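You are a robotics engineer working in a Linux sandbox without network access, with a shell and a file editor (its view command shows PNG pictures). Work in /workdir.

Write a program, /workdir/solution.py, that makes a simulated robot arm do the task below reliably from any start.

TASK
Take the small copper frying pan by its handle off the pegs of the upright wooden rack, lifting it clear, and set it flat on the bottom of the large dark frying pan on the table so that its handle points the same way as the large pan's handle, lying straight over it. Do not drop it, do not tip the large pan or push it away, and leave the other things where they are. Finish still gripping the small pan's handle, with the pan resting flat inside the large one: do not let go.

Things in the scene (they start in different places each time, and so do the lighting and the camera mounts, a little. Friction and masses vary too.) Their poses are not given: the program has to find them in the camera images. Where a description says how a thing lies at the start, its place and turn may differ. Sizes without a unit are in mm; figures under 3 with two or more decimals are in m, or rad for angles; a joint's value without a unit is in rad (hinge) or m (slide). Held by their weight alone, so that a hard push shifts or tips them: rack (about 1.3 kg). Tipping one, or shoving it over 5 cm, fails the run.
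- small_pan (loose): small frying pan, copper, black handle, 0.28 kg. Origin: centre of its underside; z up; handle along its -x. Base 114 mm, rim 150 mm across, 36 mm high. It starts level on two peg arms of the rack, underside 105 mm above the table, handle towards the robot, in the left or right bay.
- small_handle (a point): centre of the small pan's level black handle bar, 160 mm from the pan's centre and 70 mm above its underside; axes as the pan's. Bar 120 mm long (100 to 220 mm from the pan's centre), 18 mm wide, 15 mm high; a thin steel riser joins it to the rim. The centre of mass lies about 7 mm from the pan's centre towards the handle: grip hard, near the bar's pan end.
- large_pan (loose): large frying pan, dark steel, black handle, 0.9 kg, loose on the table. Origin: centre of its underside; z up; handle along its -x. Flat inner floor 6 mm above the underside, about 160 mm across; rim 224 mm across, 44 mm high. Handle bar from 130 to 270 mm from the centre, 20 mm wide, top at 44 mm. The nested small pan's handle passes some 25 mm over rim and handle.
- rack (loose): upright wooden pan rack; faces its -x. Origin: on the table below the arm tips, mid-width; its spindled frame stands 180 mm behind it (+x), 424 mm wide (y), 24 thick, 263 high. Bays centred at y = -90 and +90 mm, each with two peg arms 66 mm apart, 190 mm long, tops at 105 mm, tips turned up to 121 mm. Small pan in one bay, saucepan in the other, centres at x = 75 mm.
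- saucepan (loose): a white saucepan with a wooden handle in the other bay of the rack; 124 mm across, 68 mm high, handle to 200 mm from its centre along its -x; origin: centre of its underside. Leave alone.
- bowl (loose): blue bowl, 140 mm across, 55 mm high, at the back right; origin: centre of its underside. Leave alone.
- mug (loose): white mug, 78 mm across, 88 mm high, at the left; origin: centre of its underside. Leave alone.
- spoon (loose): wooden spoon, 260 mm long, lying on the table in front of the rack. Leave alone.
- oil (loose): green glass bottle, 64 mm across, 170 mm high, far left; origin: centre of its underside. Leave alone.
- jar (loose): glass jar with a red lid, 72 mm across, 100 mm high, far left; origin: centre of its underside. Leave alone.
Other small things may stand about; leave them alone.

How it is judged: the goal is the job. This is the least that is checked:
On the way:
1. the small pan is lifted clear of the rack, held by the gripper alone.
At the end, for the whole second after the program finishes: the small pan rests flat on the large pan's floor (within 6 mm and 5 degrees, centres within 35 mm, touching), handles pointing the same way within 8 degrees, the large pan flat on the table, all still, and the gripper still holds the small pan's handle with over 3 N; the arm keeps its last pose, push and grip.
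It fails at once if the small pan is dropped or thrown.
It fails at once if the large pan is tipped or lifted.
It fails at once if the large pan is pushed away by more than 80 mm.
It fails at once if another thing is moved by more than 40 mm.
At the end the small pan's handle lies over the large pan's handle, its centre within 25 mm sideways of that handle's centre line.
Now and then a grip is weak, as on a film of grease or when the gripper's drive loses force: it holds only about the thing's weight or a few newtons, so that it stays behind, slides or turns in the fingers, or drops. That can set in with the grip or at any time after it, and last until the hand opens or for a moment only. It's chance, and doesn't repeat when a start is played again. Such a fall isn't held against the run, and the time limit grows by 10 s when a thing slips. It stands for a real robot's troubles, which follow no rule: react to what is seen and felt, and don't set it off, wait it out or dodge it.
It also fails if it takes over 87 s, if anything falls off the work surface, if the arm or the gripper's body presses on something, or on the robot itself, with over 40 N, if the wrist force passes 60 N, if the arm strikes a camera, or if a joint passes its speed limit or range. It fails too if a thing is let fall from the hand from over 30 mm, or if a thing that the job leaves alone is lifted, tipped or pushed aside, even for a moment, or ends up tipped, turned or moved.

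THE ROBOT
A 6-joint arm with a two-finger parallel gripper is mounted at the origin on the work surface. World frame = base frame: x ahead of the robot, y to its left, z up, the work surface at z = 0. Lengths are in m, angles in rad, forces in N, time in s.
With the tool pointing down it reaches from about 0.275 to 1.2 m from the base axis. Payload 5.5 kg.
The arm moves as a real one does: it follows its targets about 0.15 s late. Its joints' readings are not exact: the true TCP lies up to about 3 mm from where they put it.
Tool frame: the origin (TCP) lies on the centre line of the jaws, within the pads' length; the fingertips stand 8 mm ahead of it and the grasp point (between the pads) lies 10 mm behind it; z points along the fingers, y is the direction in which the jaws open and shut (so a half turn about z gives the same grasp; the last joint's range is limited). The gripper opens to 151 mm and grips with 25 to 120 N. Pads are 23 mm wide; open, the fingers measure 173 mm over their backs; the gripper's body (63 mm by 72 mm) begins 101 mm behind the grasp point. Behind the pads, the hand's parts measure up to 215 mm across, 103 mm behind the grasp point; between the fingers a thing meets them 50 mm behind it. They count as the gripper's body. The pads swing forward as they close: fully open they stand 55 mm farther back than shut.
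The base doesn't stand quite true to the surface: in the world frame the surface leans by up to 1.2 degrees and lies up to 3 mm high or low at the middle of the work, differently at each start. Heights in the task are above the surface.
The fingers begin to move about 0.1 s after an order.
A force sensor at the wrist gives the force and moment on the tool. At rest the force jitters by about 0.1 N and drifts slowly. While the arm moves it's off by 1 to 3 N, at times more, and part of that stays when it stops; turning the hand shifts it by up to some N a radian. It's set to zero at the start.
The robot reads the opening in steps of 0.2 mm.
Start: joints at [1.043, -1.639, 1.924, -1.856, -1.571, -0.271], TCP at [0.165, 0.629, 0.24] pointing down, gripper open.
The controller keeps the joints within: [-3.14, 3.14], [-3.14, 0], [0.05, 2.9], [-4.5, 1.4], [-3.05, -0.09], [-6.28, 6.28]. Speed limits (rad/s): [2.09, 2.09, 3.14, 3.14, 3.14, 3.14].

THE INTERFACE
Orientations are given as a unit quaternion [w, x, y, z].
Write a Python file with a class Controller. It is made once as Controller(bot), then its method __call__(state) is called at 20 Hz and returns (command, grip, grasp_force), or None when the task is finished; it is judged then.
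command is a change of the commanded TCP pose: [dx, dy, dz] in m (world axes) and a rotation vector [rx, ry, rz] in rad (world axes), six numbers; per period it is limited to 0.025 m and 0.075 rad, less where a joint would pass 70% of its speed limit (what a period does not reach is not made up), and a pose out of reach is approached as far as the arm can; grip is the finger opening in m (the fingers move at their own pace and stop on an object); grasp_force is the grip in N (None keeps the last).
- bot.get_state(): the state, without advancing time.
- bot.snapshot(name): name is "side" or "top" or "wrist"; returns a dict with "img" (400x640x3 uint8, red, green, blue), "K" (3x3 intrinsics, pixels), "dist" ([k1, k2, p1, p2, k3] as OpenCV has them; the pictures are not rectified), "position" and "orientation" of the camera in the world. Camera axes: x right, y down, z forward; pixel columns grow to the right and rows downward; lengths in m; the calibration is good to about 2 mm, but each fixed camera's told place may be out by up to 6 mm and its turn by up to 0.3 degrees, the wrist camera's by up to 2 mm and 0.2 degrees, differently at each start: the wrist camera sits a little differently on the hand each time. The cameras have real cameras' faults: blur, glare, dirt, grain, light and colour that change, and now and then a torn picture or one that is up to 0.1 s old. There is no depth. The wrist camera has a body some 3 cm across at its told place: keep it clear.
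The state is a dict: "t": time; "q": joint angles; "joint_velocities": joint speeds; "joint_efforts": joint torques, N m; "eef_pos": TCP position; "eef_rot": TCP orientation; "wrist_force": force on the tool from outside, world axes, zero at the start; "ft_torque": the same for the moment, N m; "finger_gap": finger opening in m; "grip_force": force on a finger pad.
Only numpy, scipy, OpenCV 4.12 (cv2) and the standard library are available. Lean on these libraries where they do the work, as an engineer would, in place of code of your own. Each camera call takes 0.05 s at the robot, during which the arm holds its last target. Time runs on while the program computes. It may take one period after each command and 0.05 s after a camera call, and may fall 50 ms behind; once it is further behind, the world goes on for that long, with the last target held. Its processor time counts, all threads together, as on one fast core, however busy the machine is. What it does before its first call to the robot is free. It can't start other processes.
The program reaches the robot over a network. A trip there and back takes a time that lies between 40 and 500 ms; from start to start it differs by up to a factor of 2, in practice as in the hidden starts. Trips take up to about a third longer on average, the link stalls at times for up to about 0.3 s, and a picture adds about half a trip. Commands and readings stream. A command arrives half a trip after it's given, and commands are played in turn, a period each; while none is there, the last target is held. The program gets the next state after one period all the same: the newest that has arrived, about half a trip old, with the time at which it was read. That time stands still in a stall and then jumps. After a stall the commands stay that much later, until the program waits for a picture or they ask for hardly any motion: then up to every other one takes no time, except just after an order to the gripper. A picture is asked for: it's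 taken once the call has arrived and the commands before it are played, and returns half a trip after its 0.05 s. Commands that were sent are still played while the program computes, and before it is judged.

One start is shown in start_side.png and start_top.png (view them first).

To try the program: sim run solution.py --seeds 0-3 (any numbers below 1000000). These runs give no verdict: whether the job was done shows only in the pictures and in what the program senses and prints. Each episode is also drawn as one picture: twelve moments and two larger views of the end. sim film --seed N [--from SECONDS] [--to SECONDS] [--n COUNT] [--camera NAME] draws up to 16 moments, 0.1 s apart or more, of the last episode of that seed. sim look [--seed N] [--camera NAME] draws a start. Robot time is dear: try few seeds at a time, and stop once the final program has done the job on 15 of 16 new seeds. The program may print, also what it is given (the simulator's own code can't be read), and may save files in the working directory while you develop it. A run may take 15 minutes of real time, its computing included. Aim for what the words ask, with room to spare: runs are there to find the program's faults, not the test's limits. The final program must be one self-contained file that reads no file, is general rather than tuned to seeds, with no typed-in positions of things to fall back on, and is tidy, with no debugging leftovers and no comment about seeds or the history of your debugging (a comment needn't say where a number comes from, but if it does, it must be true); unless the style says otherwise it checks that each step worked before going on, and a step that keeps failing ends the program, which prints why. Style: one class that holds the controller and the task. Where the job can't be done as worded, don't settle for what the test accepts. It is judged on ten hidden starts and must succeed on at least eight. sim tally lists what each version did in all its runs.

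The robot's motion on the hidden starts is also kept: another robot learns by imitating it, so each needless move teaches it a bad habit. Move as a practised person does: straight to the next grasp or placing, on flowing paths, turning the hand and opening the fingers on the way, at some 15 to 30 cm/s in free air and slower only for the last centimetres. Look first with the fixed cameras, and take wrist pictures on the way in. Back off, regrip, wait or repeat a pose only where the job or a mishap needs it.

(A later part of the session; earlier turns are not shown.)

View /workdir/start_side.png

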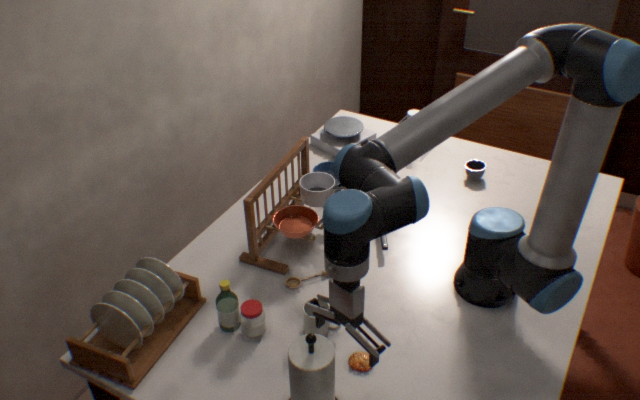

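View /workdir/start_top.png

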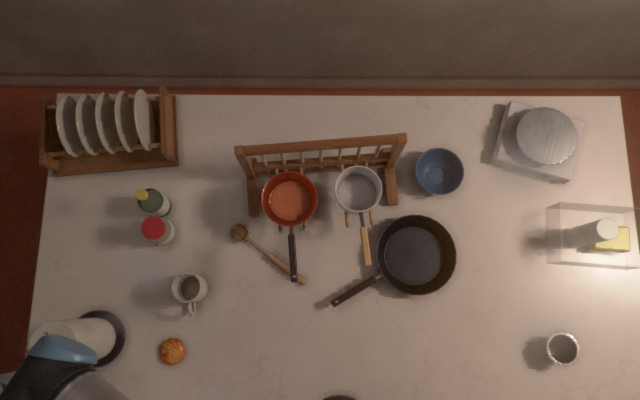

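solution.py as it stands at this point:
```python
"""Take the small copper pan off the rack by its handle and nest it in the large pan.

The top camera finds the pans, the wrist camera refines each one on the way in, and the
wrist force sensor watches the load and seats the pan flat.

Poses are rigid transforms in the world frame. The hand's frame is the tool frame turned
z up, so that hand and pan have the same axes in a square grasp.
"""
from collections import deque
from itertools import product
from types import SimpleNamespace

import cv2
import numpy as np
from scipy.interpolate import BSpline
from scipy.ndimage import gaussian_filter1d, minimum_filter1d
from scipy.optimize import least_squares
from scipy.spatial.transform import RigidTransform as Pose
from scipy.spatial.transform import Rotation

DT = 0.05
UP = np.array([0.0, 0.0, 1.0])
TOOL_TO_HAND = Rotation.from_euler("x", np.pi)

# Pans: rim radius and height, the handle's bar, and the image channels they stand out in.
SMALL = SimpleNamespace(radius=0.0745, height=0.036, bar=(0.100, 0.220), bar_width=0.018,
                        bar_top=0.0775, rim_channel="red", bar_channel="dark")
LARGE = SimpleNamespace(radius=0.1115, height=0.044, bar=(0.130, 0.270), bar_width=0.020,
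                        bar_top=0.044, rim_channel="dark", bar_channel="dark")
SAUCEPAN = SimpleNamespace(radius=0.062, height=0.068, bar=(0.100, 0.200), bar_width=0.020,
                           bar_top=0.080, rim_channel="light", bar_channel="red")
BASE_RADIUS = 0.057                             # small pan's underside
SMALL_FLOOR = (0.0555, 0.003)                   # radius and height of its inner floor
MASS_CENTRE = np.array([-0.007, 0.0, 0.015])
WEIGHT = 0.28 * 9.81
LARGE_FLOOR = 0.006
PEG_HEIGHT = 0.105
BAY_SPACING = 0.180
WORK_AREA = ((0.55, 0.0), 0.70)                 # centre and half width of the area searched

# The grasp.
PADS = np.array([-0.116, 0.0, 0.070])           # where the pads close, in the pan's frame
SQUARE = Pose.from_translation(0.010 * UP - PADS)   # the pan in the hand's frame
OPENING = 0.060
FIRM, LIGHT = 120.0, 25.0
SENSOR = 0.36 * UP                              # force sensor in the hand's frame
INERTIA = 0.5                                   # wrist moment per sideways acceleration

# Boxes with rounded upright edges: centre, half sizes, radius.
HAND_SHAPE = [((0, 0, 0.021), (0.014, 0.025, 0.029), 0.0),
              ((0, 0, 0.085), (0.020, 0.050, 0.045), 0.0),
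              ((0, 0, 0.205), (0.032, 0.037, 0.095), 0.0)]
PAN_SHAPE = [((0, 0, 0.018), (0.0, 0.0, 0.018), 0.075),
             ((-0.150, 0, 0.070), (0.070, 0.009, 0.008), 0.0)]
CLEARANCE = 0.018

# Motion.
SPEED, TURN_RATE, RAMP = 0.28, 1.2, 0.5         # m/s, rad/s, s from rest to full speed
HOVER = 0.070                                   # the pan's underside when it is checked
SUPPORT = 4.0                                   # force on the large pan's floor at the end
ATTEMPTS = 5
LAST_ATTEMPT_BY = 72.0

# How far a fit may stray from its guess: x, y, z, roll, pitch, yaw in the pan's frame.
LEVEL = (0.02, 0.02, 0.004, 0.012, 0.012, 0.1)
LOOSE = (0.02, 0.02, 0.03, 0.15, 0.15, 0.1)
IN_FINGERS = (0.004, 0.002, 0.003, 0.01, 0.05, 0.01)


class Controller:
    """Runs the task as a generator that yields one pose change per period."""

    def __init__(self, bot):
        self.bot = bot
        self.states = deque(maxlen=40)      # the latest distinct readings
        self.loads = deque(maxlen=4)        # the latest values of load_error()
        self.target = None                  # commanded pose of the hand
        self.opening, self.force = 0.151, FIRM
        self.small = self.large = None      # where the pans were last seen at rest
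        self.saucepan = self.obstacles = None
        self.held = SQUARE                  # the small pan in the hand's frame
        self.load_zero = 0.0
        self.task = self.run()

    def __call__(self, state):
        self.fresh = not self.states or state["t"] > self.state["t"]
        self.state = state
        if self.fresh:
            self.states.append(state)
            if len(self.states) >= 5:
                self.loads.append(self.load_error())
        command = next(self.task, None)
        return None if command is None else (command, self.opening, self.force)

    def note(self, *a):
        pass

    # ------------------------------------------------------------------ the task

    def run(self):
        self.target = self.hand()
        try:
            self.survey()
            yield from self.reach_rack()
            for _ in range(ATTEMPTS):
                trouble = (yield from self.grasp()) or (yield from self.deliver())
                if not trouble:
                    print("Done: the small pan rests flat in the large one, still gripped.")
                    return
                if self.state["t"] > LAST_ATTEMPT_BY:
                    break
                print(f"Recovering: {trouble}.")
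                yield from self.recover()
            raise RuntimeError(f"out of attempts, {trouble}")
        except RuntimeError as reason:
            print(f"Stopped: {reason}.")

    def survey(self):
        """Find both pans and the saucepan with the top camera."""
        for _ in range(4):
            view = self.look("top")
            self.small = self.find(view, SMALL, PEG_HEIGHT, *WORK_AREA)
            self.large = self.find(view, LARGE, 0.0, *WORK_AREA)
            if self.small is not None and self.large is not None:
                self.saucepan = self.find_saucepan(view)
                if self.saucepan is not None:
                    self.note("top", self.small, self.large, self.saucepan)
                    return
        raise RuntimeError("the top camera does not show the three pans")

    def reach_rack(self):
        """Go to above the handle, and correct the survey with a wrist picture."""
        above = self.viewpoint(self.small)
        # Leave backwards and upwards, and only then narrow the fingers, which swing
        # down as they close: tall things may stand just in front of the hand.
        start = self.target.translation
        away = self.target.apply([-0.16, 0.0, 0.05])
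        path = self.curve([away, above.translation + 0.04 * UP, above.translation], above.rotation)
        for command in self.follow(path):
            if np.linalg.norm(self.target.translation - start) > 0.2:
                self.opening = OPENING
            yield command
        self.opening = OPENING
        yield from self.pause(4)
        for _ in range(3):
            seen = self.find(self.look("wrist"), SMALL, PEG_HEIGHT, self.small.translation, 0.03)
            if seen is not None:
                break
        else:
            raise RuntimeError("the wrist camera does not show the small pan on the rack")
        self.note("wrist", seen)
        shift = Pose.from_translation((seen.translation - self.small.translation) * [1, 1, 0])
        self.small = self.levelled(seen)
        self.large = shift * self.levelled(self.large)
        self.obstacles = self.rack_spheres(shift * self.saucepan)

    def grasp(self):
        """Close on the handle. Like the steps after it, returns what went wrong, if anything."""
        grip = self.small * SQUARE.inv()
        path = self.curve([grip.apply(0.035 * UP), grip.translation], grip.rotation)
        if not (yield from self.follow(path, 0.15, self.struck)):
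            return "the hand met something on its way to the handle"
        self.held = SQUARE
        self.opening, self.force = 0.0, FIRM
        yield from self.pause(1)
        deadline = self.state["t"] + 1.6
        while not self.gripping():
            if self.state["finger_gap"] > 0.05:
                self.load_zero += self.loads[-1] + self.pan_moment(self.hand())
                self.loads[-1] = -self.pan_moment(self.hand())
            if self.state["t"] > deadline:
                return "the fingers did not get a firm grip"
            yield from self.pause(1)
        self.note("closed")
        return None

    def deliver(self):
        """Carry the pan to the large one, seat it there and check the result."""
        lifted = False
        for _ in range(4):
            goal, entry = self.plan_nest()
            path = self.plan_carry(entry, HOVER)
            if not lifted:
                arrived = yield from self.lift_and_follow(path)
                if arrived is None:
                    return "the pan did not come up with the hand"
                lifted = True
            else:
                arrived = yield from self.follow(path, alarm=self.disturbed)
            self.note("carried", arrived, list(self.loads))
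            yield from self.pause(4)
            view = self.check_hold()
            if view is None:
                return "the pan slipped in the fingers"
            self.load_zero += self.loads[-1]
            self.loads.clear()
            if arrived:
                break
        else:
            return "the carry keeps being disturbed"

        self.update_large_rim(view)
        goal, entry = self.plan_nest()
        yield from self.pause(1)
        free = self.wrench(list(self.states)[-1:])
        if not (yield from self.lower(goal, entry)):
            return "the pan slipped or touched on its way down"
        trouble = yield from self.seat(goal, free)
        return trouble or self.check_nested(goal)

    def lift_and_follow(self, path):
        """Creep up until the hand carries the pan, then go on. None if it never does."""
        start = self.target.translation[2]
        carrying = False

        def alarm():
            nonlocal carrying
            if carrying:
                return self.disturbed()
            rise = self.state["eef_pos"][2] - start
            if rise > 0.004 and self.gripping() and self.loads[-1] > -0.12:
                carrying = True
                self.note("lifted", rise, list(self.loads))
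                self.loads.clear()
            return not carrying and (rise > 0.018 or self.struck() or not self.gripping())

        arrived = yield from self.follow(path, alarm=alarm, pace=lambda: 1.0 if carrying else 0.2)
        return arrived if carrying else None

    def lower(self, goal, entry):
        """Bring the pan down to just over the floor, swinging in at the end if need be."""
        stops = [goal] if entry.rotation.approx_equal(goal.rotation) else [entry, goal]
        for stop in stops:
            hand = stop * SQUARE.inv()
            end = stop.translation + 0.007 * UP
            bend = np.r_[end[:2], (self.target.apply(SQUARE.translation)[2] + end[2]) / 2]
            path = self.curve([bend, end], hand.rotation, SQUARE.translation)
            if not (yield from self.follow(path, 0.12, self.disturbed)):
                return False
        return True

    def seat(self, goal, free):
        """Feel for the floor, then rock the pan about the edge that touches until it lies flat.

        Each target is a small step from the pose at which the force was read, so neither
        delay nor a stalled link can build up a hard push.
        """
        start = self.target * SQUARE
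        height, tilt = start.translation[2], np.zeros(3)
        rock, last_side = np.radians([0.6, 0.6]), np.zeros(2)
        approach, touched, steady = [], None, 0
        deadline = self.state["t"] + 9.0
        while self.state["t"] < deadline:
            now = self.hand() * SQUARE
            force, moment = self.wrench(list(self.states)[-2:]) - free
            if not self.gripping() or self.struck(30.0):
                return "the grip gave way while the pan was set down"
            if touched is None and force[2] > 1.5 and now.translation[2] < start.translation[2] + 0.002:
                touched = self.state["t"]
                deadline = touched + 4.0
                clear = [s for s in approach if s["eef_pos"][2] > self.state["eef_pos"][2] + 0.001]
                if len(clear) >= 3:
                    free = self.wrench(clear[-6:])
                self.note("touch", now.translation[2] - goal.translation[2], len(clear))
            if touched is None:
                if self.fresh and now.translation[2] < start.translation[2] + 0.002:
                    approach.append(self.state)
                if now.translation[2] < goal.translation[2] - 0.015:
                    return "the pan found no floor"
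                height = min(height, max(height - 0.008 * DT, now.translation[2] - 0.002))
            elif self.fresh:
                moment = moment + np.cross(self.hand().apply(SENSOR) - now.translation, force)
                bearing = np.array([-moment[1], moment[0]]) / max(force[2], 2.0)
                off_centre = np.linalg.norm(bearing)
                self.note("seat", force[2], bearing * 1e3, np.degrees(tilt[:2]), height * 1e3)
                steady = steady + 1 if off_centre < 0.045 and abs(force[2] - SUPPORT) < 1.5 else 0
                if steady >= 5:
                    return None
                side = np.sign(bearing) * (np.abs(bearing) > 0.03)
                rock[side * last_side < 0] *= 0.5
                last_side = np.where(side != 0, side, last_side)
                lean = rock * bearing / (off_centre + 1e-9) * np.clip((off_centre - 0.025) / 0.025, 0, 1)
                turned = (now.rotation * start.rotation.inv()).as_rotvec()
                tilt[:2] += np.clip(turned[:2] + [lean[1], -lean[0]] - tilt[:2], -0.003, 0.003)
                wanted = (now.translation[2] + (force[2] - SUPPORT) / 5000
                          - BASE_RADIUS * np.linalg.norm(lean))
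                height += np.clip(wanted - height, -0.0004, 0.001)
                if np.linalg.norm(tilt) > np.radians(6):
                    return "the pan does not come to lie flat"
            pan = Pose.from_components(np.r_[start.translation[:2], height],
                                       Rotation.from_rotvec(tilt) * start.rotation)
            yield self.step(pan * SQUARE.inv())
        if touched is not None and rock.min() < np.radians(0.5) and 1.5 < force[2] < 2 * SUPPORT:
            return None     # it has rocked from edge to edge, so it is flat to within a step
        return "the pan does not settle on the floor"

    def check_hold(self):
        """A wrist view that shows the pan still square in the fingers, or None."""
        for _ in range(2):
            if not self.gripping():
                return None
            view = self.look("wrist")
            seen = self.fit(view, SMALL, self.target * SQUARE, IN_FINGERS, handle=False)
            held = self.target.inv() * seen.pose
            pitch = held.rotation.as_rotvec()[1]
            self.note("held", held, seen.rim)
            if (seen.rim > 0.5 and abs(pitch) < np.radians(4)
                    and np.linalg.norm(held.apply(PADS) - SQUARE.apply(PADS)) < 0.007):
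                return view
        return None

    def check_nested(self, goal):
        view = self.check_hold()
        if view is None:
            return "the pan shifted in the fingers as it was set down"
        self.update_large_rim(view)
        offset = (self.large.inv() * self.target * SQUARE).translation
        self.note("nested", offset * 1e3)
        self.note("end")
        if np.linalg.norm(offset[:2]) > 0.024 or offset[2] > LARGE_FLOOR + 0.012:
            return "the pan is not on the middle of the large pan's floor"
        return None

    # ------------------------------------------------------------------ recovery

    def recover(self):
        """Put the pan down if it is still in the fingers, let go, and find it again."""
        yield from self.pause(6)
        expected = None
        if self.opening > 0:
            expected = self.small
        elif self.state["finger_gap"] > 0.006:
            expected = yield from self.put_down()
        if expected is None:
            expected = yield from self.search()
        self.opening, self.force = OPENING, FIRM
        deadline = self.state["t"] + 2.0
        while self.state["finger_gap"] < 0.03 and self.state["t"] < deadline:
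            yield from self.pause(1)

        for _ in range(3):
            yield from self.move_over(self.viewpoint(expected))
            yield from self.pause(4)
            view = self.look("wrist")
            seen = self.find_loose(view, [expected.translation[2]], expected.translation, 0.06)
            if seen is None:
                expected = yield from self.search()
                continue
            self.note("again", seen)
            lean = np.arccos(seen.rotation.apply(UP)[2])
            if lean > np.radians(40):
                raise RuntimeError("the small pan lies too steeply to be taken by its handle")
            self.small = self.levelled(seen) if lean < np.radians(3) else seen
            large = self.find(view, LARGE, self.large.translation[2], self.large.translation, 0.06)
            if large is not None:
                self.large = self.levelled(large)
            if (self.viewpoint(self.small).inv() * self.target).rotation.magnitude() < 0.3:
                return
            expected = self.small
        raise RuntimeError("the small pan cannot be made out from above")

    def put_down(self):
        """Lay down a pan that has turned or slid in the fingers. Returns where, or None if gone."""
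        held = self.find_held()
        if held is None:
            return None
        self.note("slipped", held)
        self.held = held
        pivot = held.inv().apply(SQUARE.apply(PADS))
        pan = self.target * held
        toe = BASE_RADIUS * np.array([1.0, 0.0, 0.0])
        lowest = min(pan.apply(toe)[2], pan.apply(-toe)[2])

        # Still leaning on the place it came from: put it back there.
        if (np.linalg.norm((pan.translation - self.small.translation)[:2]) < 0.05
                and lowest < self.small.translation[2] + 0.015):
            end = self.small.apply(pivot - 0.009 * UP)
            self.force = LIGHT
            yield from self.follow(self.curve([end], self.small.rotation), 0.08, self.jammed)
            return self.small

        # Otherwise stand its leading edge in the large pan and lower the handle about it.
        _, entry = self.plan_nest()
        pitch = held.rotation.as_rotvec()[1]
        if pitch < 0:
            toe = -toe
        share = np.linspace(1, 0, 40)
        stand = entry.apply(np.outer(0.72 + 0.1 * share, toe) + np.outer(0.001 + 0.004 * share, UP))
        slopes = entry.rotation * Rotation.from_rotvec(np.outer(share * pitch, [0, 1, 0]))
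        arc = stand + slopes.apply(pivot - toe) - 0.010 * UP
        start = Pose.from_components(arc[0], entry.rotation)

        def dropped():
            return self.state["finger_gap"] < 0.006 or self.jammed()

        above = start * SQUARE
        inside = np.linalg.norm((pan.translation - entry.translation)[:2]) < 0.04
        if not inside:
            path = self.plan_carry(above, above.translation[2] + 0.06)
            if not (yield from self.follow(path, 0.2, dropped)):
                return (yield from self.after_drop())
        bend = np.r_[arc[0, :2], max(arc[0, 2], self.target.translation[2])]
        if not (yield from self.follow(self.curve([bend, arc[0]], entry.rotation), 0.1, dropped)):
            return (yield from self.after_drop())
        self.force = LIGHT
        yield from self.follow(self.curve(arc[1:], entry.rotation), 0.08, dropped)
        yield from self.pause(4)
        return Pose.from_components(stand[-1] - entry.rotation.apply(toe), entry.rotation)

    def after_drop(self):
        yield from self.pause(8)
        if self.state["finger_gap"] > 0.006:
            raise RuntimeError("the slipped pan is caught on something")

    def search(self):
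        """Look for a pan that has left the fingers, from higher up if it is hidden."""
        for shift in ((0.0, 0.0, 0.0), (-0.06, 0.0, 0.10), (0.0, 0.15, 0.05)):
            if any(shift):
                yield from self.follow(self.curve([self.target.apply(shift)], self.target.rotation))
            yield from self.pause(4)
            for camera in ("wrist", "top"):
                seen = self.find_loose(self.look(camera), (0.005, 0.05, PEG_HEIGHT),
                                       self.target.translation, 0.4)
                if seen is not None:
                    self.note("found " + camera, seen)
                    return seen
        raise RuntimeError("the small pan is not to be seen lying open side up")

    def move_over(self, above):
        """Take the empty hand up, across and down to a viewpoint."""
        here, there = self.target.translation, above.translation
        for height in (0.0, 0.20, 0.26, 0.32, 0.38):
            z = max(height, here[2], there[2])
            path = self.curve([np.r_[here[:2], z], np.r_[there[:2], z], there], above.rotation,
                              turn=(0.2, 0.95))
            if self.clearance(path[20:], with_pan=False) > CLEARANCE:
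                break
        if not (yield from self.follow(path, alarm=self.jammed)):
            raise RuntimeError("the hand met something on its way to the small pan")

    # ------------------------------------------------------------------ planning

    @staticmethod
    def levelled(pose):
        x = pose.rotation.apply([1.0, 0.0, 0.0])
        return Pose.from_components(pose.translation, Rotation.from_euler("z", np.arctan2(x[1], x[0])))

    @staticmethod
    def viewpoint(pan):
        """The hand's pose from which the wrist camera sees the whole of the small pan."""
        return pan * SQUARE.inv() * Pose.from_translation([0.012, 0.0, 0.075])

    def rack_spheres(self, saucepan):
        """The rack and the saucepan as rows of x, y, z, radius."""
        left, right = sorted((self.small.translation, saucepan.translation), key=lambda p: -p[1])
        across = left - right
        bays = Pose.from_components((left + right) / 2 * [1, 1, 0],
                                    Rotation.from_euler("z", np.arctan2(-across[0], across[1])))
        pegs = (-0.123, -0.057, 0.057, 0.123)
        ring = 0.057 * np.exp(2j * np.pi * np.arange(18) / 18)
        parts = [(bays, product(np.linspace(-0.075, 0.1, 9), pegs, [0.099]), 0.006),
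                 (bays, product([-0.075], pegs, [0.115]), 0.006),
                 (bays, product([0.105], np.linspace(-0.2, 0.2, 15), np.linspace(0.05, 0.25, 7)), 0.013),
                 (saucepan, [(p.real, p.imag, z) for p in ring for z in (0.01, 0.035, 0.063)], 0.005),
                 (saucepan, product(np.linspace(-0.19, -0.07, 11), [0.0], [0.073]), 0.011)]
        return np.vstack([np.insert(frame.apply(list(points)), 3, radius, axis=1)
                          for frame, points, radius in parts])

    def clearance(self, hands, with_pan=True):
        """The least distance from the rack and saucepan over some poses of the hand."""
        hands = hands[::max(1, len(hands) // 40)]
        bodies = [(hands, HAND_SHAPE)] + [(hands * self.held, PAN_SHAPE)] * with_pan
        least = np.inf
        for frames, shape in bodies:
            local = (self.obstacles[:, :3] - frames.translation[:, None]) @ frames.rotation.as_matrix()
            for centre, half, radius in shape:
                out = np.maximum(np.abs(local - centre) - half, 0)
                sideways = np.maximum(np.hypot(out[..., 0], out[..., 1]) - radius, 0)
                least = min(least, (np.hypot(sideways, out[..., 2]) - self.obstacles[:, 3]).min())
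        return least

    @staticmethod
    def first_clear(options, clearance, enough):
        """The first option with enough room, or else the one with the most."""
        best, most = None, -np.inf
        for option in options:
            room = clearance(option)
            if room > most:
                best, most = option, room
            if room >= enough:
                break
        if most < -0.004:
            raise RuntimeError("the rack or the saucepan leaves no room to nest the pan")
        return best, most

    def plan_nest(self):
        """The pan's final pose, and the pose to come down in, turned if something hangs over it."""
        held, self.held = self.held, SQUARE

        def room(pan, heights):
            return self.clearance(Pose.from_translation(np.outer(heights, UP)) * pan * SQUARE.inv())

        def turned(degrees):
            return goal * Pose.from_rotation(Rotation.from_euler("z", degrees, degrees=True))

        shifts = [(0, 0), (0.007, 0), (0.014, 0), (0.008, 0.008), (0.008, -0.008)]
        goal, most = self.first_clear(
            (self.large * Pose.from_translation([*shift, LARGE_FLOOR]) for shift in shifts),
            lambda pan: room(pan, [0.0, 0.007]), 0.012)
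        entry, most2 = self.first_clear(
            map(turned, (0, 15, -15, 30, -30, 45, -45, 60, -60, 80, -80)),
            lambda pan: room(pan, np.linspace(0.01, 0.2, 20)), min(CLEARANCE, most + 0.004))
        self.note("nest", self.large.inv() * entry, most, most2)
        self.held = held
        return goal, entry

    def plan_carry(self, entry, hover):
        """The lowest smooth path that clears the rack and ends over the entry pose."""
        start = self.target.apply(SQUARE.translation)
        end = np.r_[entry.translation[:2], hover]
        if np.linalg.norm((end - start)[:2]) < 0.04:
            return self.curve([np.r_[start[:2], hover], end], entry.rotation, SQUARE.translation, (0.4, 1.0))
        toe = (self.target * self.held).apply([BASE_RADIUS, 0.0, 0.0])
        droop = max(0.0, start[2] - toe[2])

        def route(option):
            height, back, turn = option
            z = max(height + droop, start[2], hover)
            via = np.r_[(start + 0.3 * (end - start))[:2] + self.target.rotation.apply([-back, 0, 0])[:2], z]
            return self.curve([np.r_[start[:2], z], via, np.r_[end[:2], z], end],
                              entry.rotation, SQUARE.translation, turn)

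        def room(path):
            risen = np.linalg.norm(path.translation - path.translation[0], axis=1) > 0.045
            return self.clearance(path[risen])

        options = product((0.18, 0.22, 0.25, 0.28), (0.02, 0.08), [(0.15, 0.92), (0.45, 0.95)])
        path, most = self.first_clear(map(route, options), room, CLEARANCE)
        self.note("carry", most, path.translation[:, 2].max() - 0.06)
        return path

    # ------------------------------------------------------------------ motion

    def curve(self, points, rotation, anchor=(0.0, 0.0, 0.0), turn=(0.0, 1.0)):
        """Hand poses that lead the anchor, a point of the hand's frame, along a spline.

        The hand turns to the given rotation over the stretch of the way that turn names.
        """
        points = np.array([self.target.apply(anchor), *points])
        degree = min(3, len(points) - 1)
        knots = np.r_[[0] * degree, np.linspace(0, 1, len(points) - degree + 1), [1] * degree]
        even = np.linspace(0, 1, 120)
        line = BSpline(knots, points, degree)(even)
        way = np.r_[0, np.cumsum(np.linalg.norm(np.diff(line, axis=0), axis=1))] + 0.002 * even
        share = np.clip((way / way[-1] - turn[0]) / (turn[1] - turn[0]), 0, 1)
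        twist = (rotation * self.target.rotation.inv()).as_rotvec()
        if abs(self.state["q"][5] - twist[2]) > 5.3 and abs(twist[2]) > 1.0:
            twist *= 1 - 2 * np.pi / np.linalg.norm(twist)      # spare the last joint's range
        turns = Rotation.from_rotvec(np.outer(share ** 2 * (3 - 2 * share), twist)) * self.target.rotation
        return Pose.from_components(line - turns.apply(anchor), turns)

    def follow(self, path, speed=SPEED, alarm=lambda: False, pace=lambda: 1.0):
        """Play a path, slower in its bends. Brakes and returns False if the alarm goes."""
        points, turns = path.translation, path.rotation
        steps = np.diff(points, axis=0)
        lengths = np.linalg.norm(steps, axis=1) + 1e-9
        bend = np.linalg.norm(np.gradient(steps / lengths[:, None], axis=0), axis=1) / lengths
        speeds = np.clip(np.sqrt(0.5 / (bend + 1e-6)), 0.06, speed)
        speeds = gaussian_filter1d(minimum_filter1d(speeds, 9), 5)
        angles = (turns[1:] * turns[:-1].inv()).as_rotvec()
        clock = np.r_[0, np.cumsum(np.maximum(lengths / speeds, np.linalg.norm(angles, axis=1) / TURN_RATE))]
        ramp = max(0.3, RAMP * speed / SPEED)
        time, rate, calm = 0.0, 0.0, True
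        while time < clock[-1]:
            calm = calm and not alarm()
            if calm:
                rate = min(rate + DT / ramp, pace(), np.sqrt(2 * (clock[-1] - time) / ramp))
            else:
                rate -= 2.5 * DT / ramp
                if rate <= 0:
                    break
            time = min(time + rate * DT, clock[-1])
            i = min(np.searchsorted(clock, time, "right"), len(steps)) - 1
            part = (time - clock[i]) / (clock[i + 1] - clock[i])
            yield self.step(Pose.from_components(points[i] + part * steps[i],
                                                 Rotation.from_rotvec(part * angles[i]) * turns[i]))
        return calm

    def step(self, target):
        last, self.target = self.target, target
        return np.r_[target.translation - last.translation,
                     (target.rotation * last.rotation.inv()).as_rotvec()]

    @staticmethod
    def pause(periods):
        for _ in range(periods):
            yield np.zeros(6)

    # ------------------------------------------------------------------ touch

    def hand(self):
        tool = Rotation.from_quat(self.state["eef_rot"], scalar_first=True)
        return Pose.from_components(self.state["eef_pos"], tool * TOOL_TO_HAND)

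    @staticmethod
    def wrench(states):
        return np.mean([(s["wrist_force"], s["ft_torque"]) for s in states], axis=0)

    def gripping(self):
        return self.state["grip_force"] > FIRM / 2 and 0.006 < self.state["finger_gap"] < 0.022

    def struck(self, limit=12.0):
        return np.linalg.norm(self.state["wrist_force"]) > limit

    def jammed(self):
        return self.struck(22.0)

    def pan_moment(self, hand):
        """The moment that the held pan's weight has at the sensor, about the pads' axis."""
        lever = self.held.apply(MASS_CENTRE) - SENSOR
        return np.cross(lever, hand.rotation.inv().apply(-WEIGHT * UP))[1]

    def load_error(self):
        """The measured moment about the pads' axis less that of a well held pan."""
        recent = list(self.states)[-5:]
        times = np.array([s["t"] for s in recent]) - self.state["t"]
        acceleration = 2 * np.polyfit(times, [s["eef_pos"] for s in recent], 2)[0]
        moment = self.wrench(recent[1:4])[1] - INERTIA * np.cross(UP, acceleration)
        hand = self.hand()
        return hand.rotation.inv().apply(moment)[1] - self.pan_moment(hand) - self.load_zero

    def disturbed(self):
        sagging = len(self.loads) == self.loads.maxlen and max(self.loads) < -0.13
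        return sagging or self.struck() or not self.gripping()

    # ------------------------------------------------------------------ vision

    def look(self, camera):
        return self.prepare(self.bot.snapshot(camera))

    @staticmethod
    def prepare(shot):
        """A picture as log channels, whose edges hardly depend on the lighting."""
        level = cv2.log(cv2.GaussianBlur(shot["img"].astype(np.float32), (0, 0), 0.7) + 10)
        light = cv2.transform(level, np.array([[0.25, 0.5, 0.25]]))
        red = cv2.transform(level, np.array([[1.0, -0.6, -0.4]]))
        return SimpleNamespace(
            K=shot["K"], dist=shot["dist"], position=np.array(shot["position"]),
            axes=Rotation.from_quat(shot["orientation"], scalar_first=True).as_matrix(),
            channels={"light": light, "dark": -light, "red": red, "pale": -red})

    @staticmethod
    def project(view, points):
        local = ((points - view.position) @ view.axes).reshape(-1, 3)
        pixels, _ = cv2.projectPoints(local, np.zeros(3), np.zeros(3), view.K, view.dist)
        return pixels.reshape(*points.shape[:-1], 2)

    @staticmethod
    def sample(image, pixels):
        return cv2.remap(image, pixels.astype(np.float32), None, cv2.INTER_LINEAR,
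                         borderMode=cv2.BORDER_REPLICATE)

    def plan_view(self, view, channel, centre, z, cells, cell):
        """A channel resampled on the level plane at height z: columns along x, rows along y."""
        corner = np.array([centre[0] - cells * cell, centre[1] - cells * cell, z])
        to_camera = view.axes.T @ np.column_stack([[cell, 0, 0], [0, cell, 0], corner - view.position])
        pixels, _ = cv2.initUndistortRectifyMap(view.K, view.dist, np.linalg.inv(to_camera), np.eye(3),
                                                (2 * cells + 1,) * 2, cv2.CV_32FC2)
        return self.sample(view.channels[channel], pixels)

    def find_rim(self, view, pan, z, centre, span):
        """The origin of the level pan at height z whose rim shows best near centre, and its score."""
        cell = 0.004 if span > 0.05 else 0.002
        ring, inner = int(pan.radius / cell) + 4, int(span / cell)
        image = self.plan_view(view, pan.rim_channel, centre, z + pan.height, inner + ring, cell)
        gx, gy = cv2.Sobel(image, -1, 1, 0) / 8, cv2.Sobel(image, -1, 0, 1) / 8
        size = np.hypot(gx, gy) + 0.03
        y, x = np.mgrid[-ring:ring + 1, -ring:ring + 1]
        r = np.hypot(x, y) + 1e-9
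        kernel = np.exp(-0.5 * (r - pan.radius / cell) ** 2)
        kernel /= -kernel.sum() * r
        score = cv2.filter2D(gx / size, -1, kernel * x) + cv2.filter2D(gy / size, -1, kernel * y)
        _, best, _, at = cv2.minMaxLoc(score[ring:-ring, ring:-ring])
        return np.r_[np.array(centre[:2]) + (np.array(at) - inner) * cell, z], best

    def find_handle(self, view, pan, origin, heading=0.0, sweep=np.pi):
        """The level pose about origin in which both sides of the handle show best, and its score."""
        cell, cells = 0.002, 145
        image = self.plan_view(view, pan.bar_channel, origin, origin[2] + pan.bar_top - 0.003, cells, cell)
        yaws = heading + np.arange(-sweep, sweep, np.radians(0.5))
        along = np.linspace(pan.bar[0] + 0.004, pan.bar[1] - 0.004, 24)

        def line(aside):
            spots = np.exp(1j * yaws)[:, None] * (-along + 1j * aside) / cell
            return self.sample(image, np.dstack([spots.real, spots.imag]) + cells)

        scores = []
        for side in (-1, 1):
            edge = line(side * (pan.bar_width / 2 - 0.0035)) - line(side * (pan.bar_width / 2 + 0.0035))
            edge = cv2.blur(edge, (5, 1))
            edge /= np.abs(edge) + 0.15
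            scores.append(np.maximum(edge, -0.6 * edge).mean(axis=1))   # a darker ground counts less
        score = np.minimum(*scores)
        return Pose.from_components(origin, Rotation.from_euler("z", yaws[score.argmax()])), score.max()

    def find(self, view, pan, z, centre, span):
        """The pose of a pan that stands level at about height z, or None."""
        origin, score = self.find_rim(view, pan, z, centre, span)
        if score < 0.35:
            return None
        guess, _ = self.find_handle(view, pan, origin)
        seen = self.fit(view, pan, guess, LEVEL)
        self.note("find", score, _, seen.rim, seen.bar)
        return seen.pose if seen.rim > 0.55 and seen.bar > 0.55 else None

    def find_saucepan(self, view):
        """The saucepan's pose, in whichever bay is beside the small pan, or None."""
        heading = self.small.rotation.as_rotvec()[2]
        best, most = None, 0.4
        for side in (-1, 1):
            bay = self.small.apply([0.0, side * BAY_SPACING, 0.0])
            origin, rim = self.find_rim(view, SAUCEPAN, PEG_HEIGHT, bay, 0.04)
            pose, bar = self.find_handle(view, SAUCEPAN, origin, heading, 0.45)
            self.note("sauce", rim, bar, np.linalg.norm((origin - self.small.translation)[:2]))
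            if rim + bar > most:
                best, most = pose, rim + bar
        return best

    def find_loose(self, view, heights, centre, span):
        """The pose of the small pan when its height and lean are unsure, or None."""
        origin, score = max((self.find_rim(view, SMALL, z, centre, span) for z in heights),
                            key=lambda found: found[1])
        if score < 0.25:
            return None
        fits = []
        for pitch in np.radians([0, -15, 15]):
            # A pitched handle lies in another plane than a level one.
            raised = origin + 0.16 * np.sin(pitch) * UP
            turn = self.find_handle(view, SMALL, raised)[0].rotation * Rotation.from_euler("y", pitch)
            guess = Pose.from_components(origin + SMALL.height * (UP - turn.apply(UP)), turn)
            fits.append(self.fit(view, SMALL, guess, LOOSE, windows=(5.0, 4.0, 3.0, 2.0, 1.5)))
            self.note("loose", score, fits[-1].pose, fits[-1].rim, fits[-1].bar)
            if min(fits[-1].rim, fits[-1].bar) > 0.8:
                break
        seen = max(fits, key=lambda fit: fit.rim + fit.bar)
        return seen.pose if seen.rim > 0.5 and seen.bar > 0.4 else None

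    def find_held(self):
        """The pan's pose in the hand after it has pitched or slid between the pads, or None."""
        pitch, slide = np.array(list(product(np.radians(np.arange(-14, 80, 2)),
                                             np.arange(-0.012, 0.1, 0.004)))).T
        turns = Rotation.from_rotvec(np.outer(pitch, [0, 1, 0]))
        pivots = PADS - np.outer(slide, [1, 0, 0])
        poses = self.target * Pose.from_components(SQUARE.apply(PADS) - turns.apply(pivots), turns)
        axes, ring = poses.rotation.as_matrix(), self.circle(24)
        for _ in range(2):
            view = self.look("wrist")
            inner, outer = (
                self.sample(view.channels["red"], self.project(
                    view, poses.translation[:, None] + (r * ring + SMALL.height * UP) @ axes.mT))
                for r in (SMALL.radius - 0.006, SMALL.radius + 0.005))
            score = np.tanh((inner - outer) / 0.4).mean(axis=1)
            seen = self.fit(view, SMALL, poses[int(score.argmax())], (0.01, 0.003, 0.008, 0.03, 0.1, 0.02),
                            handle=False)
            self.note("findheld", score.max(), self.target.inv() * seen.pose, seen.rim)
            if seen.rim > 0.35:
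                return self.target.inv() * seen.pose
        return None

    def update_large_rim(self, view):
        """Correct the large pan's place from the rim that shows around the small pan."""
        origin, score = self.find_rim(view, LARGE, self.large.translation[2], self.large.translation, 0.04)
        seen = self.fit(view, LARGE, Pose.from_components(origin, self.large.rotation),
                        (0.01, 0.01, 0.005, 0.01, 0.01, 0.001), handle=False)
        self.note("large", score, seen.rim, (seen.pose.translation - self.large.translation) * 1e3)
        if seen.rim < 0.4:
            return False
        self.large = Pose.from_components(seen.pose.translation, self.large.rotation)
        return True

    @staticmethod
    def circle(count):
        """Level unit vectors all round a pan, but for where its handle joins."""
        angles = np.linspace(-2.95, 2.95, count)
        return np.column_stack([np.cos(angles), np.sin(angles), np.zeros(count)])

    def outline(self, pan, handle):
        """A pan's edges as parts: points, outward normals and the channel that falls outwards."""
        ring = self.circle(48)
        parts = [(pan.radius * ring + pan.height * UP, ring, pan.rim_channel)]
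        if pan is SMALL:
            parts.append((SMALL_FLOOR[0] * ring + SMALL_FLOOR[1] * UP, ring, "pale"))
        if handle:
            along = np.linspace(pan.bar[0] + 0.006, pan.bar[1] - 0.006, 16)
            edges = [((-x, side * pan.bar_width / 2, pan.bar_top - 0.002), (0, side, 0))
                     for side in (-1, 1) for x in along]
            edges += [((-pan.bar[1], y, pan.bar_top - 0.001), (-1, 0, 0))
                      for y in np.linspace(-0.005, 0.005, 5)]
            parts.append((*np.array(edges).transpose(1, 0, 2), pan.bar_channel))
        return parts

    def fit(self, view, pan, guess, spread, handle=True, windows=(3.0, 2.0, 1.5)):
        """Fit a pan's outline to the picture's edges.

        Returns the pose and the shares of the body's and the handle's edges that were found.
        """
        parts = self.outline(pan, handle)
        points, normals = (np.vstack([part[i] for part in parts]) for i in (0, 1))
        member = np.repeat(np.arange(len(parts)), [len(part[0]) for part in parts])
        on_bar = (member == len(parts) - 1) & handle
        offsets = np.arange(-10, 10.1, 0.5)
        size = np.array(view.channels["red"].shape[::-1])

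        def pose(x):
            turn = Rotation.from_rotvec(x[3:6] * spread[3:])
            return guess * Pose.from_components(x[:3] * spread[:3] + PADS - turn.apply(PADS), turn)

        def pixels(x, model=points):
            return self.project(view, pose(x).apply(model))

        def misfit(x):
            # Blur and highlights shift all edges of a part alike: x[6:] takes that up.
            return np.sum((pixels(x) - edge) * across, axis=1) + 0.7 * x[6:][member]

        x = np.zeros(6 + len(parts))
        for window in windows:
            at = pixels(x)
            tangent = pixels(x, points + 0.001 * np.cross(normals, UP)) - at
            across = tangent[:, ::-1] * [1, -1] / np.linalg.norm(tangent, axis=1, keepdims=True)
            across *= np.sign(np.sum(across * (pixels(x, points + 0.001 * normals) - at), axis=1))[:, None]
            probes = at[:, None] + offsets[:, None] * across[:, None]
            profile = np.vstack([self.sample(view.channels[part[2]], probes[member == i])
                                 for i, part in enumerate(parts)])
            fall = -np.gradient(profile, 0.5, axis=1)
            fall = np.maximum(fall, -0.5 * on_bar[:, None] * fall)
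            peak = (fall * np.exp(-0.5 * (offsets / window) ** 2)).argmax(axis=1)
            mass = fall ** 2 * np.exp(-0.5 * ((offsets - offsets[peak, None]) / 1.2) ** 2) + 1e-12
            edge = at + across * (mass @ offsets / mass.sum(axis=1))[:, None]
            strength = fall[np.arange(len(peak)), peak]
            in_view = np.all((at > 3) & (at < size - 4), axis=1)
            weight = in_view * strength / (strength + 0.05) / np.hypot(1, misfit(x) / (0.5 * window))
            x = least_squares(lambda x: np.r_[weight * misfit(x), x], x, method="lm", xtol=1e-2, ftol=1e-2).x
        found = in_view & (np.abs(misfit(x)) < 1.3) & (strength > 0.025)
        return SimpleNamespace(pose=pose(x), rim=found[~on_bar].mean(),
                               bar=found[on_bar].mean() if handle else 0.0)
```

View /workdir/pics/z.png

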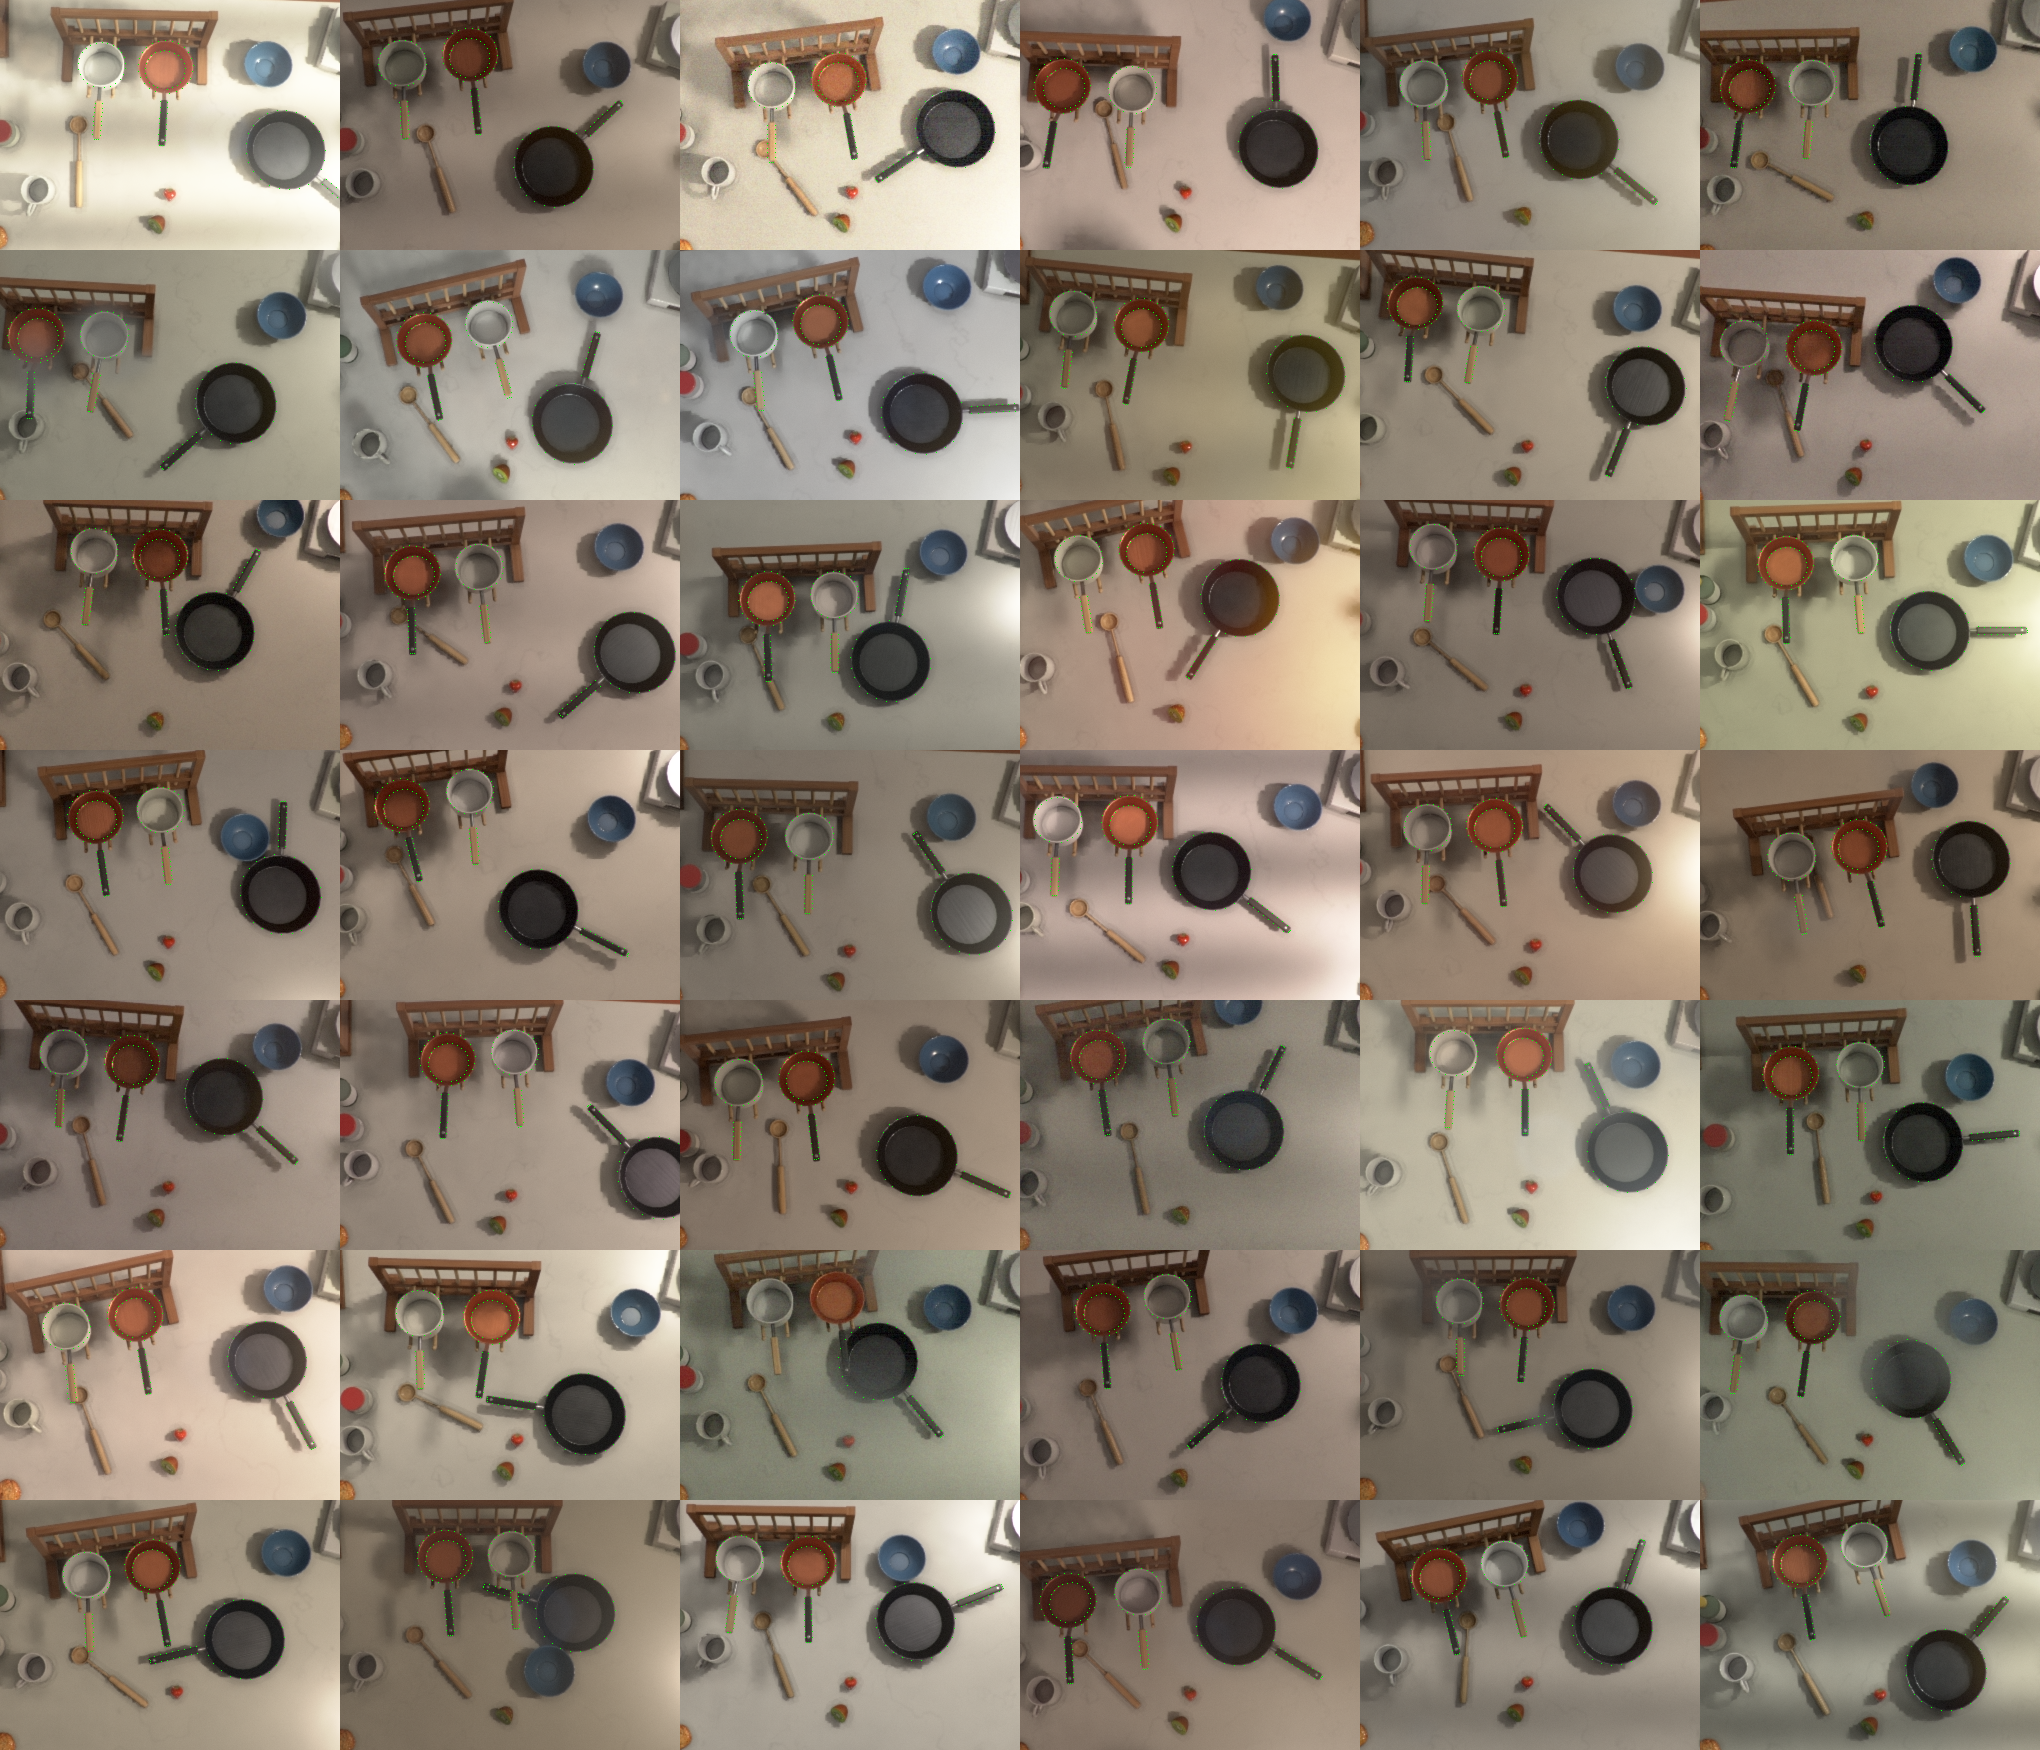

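```bash
cd /workdir; python3 - <<'E'
s=open('solution.py').read()
def rep(a,b):
    global s
    assert s.count(a)==1,(s.count(a),a); s=s.replace(a,b)
rep('''        self.fresh = not self.states or state["t"] > self.state["t"]
        self.state = state
        if self.fresh:
            self.states.append(state)
            if len(self.states) >= 5:
                self.loads.append(self.load_error())
        command''','''        self.read(state)
        command''')
rep('''    def hand(self):
''','''    def read(self, state):
        self.fresh = not self.states or state["t"] > self.state["t"]
        self.state = state
        if self.fresh:
            self.states.append(state)
            if len(self.states) >= 5:
                self.loads.append(self.load_error())

    def hand(self):
''')
rep('''        self.load_zero = 0.0
''','''        self.load_zero = 0.0
        self.state, self.fresh = None, False
''')
rep('''        return self.prepare(self.bot.snapshot(camera))
''','''        shot = self.bot.snapshot(camera)
        self.read(self.bot.get_state())
        return self.prepare(shot)
''')
rep('''        grip = self.small * SQUARE.inv()
''','''        self.held = SQUARE
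        self.tare(loaded=False)
        grip = self.small * SQUARE.inv()
''')
rep('''        self.held = SQUARE
        self.opening, self.force = 0.0, FIRM
        yield from self.pause(1)
''','''        self.opening, self.force = 0.0, FIRM
''')
rep('''            if self.state["finger_gap"] > 0.05:
                self.load_zero += self.loads[-1] + self.pan_moment(self.hand())
                self.loads[-1] = -self.pan_moment(self.hand())
''','')
rep('''            self.load_zero += self.loads[-1]
            self.loads.clear()
''','''            self.tare(loaded=True)
''')
rep('''        yield from self.pause(1)
        free = self.wrench(list(self.states)[-1:])
''','''        free = self.wrench([self.state])
''')
rep('''    def load_error(self):
''','''    def tare(self, loaded):
        """Take the present reading, with the hand at rest, as the reference for load_error."""
        hand = self.hand()
        moment = hand.rotation.inv().apply(self.wrench([self.state])[1])[1]
        self.load_zero = moment - loaded * self.pan_moment(hand)
        self.loads.clear()

    def load_error(self):
''')
rep("self.find(view, SMALL, PEG_HEIGHT, *WORK_AREA)","self.find(view, SMALL, PEG_HEIGHT, *WORK_AREA, sweep=0.6)")
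rep('''self.find(self.look("wrist"), SMALL, PEG_HEIGHT, self.small.translation, 0.03)''','''self.find(self.look("wrist"), SMALL, PEG_HEIGHT, self.small.translation, 0.03, sweep=0.6)''')
rep("def find(self, view, pan, z, centre, span):","def find(self, view, pan, z, centre, span, sweep=np.pi):")
rep("self.find_handle(view, pan, origin)\n","self.find_handle(view, pan, origin, sweep=sweep)\n")
rep("seen.rim > 0.55 and seen.bar > 0.55","seen.rim > 0.5 and seen.bar > 0.35")
open('solution.py','w').write(s)
E
sed -i 's/        class B:/        class B:\n            get_state = staticmethod(bot.get_state)/' devtail.py
cat solution.py devtail.py > dev.py; sim run dev.py --seeds 120,125,14,15
```

```text
seed 120: ran (16.5 s, 0.23 s of it while the program computed)
  peaks (forces smoothed over 0.04 s; joint_speed as a share of its limit): {'wrist_N': 8.74, 'joint_speed': 0.4}
  printed:
    data/r_1799219238972155234.pkl
    0.19 top [731.5  -2.4 104.4][-0.1  0.1  5.1] [ 571.7 -124.4   -1.4][ 0.   0.  38.2] [713.4 174.9 105. ][0.  0.  5.9]
    4.41 wrist [735.3   4.2 100.9][-0.3  0.9  5.1]
    5.75 closed F=[-1.  -1.1  4.8] M=[-0.11   0.339  0.037] gap=0.0149 g=66 z=0.1609
    5.75 carry 0.024 0.18
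    6.31 lifted 0.009 [-0.673 -0.397 -0.171 -0.031]
    8.20 carried True [-0.001  0.004  0.001 -0.001]
    8.73 held [115.5   0.6 -61.3][-0.1  2.9  0.1] 0.625
    8.73 large 0.689 0.708 [-0.586 -0.585 -2.055]
    10.69 touch 0.004 13.0
    15.07 held [115.5   0.5 -58.3][-0.3  1.1  0.1] 0.625
    15.07 large 0.605 0.646 [-1.168  1.083 -0.683]
    15.07 nested [ 0.247 -1.573  9.863]
    15.07 end F=[ 0.5 -0.2 -0.9] M=[ 0.086 -0.126 -0.049] gap=0.0119 g=125 z=0.0666
    Done: the small pan rests flat in the large one, still gripped.
seed 125: ran (14.76 s, 0.24 s of it while the program computed)
  peaks (forces smoothed over 0.04 s; joint_speed as a share of its limit): {'wrist_N': 7.56, 'joint_speed': 0.37}
  printed:
    data/r_1799219239028944828.pkl
    0.22 top [682.2 154.9 106.3][ 0.1 -0.3  3.9] [ 537.9 -202.9   -0.3][   0.     0.1 -107.7] [674.3 -22.7 105. ][0.  0.  0.6]
    3.95 wrist [689.8 153.3 103.9][ 0.4 -0.3  3.1]
    5.35 closed F=[ 1.2 -0.8  4.8] M=[ 0.063 -0.872  0.036] gap=0.0117 g=125 z=0.1642
    5.35 carry 0.019 0.22
    5.90 lifted 0.008 [-0.677 -0.559 -0.235 -0.073]
    8.13 carried True [-0.064 -0.086 -0.038 -0.049]
    8.69 held [114.7  -0.2 -55.7][-0.  -0.8 -0. ] 0.896
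    8.69 large 0.635 0.625 [-0.257  1.414 -2.594]
    11.92 touch 0.001 26.0
    13.29 held [115.7  -0.3 -54.9][ 0.  -0.9 -0. ] 0.854
    13.29 large 0.578 0.604 [-1.197 -2.247 -2.177]
    13.29 nested [ 5.495 -7.544  8.148]
    13.29 end F=[-1.5 -2.1 -0.1] M=[-0.19  -0.156  0.022] gap=0.0115 g=125 z=0.0642
    Done: the small pan rests flat in the large one, still gripped.
seed 14: ran (13.99 s, 0.21 s of it while the program computed)
  peaks (forces smoothed over 0.04 s; joint_speed as a share of its limit): {'wrist_N': 6.61, 'joint_speed': 0.54}
  printed:
    data/r_1799219239176377078.pkl
    0.22 top [683.  239.9 106.4][ 0.2 -0.4  0.8] [ 478.6 -153.2   -1.1][ -0.    0.2 151.7] [677.7  57.9 105. ][0.  0.  1.6]
    3.72 wrist [688.6 234.  104.9][0.1 0.1 0.2]
    5.08 closed F=[-2.4  0.2  5.8] M=[-0.077  0.618 -0.023] gap=0.0131 g=92 z=0.1650
    5.08 carry 0.02 0.22
    5.58 lifted 0.007 [-0.603 -0.567 -0.344 -0.083]
    9.01 carried True [0.01  0.025 0.029 0.043]
    9.51 held [114.6  -0.9 -55.8][-0.5 -0.8 -0. ] 0.885
    9.51 large 0.714 0.75 [ 0.531  1.575 -0.566]
    11.26 touch 0.005 9.0
    12.56 held [114.5  -0.6 -56.2][-0.4 -1.  -0. ] 0.896
    12.56 large 0.563 0.667 [-0.803 -2.137 -2.25 ]
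    12.56 nested [ 0.304 -2.262 12.162]
    12.56 end F=[0.6 0.2 0.8] M=[-0.052 -0.119  0.006] gap=0.0107 g=127 z=0.0699
    Done: the small pan rests flat in the large one, still gripped.
seed 15: ran (18.4 s, 0.23 s of it while the program computed)
  peaks (forces smoothed over 0.04 s; joint_speed as a share of its limit): {'wrist_N': 6.1, 'joint_speed': 0.4}
  printed:
    data/r_1799219239087765046.pkl
    0.33 top [662.4 107.5 105.7][ 0.2 -0.3  4.9] [ 410.  -197.7   -2.2][   0.1   -0.  -174.2] [635.  280.8 105. ][ 0.   0.  13.6]
    4.26 wrist [666.5 105.6 104.3][0.3 0.4 4.7]
    5.72 closed F=[-2.5 -0.2  5.5] M=[0.537 0.727 0.189] gap=0.0139 g=77 z=0.1644
    5.72 carry 0.027 0.18
    6.32 lifted 0.006 [-0.572 -0.465 -0.25  -0.059]
    10.14 carried True [0.008 0.016 0.022 0.016]
    10.94 held [117.3   0.7 -56.7][ 0.7 -1.4 -0. ] 0.594
    10.94 large 0.648 0.729 [ 1.599 -4.571 -5.429]
    13.32 touch 0.004 16.0
    16.89 held [117.2   1.2 -56.9][ 0.8 -2.4  0. ] 0.604
    16.89 large 0.627 0.583 [-3.034 -1.638 -1.857]
    16.89 nested [-3.183 -1.324  9.994]
    16.89 end F=[-1.2 -0.8  1.4] M=[ 0.086 -0.04  -0.014] gap=0.0089 g=132 z=0.0634
    Done: the small pan rests flat in the large one, still gripped.
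seed 14 drawn, picture: /workdir/pics/film_22_14.png
seed 15 drawn, picture: /workdir/pics/film_22_15.png
seed 120 drawn, picture: /workdir/pics/film_22_120.png
seed 125 drawn, picture: /workdir/pics/film_22_125.png
4 run
```

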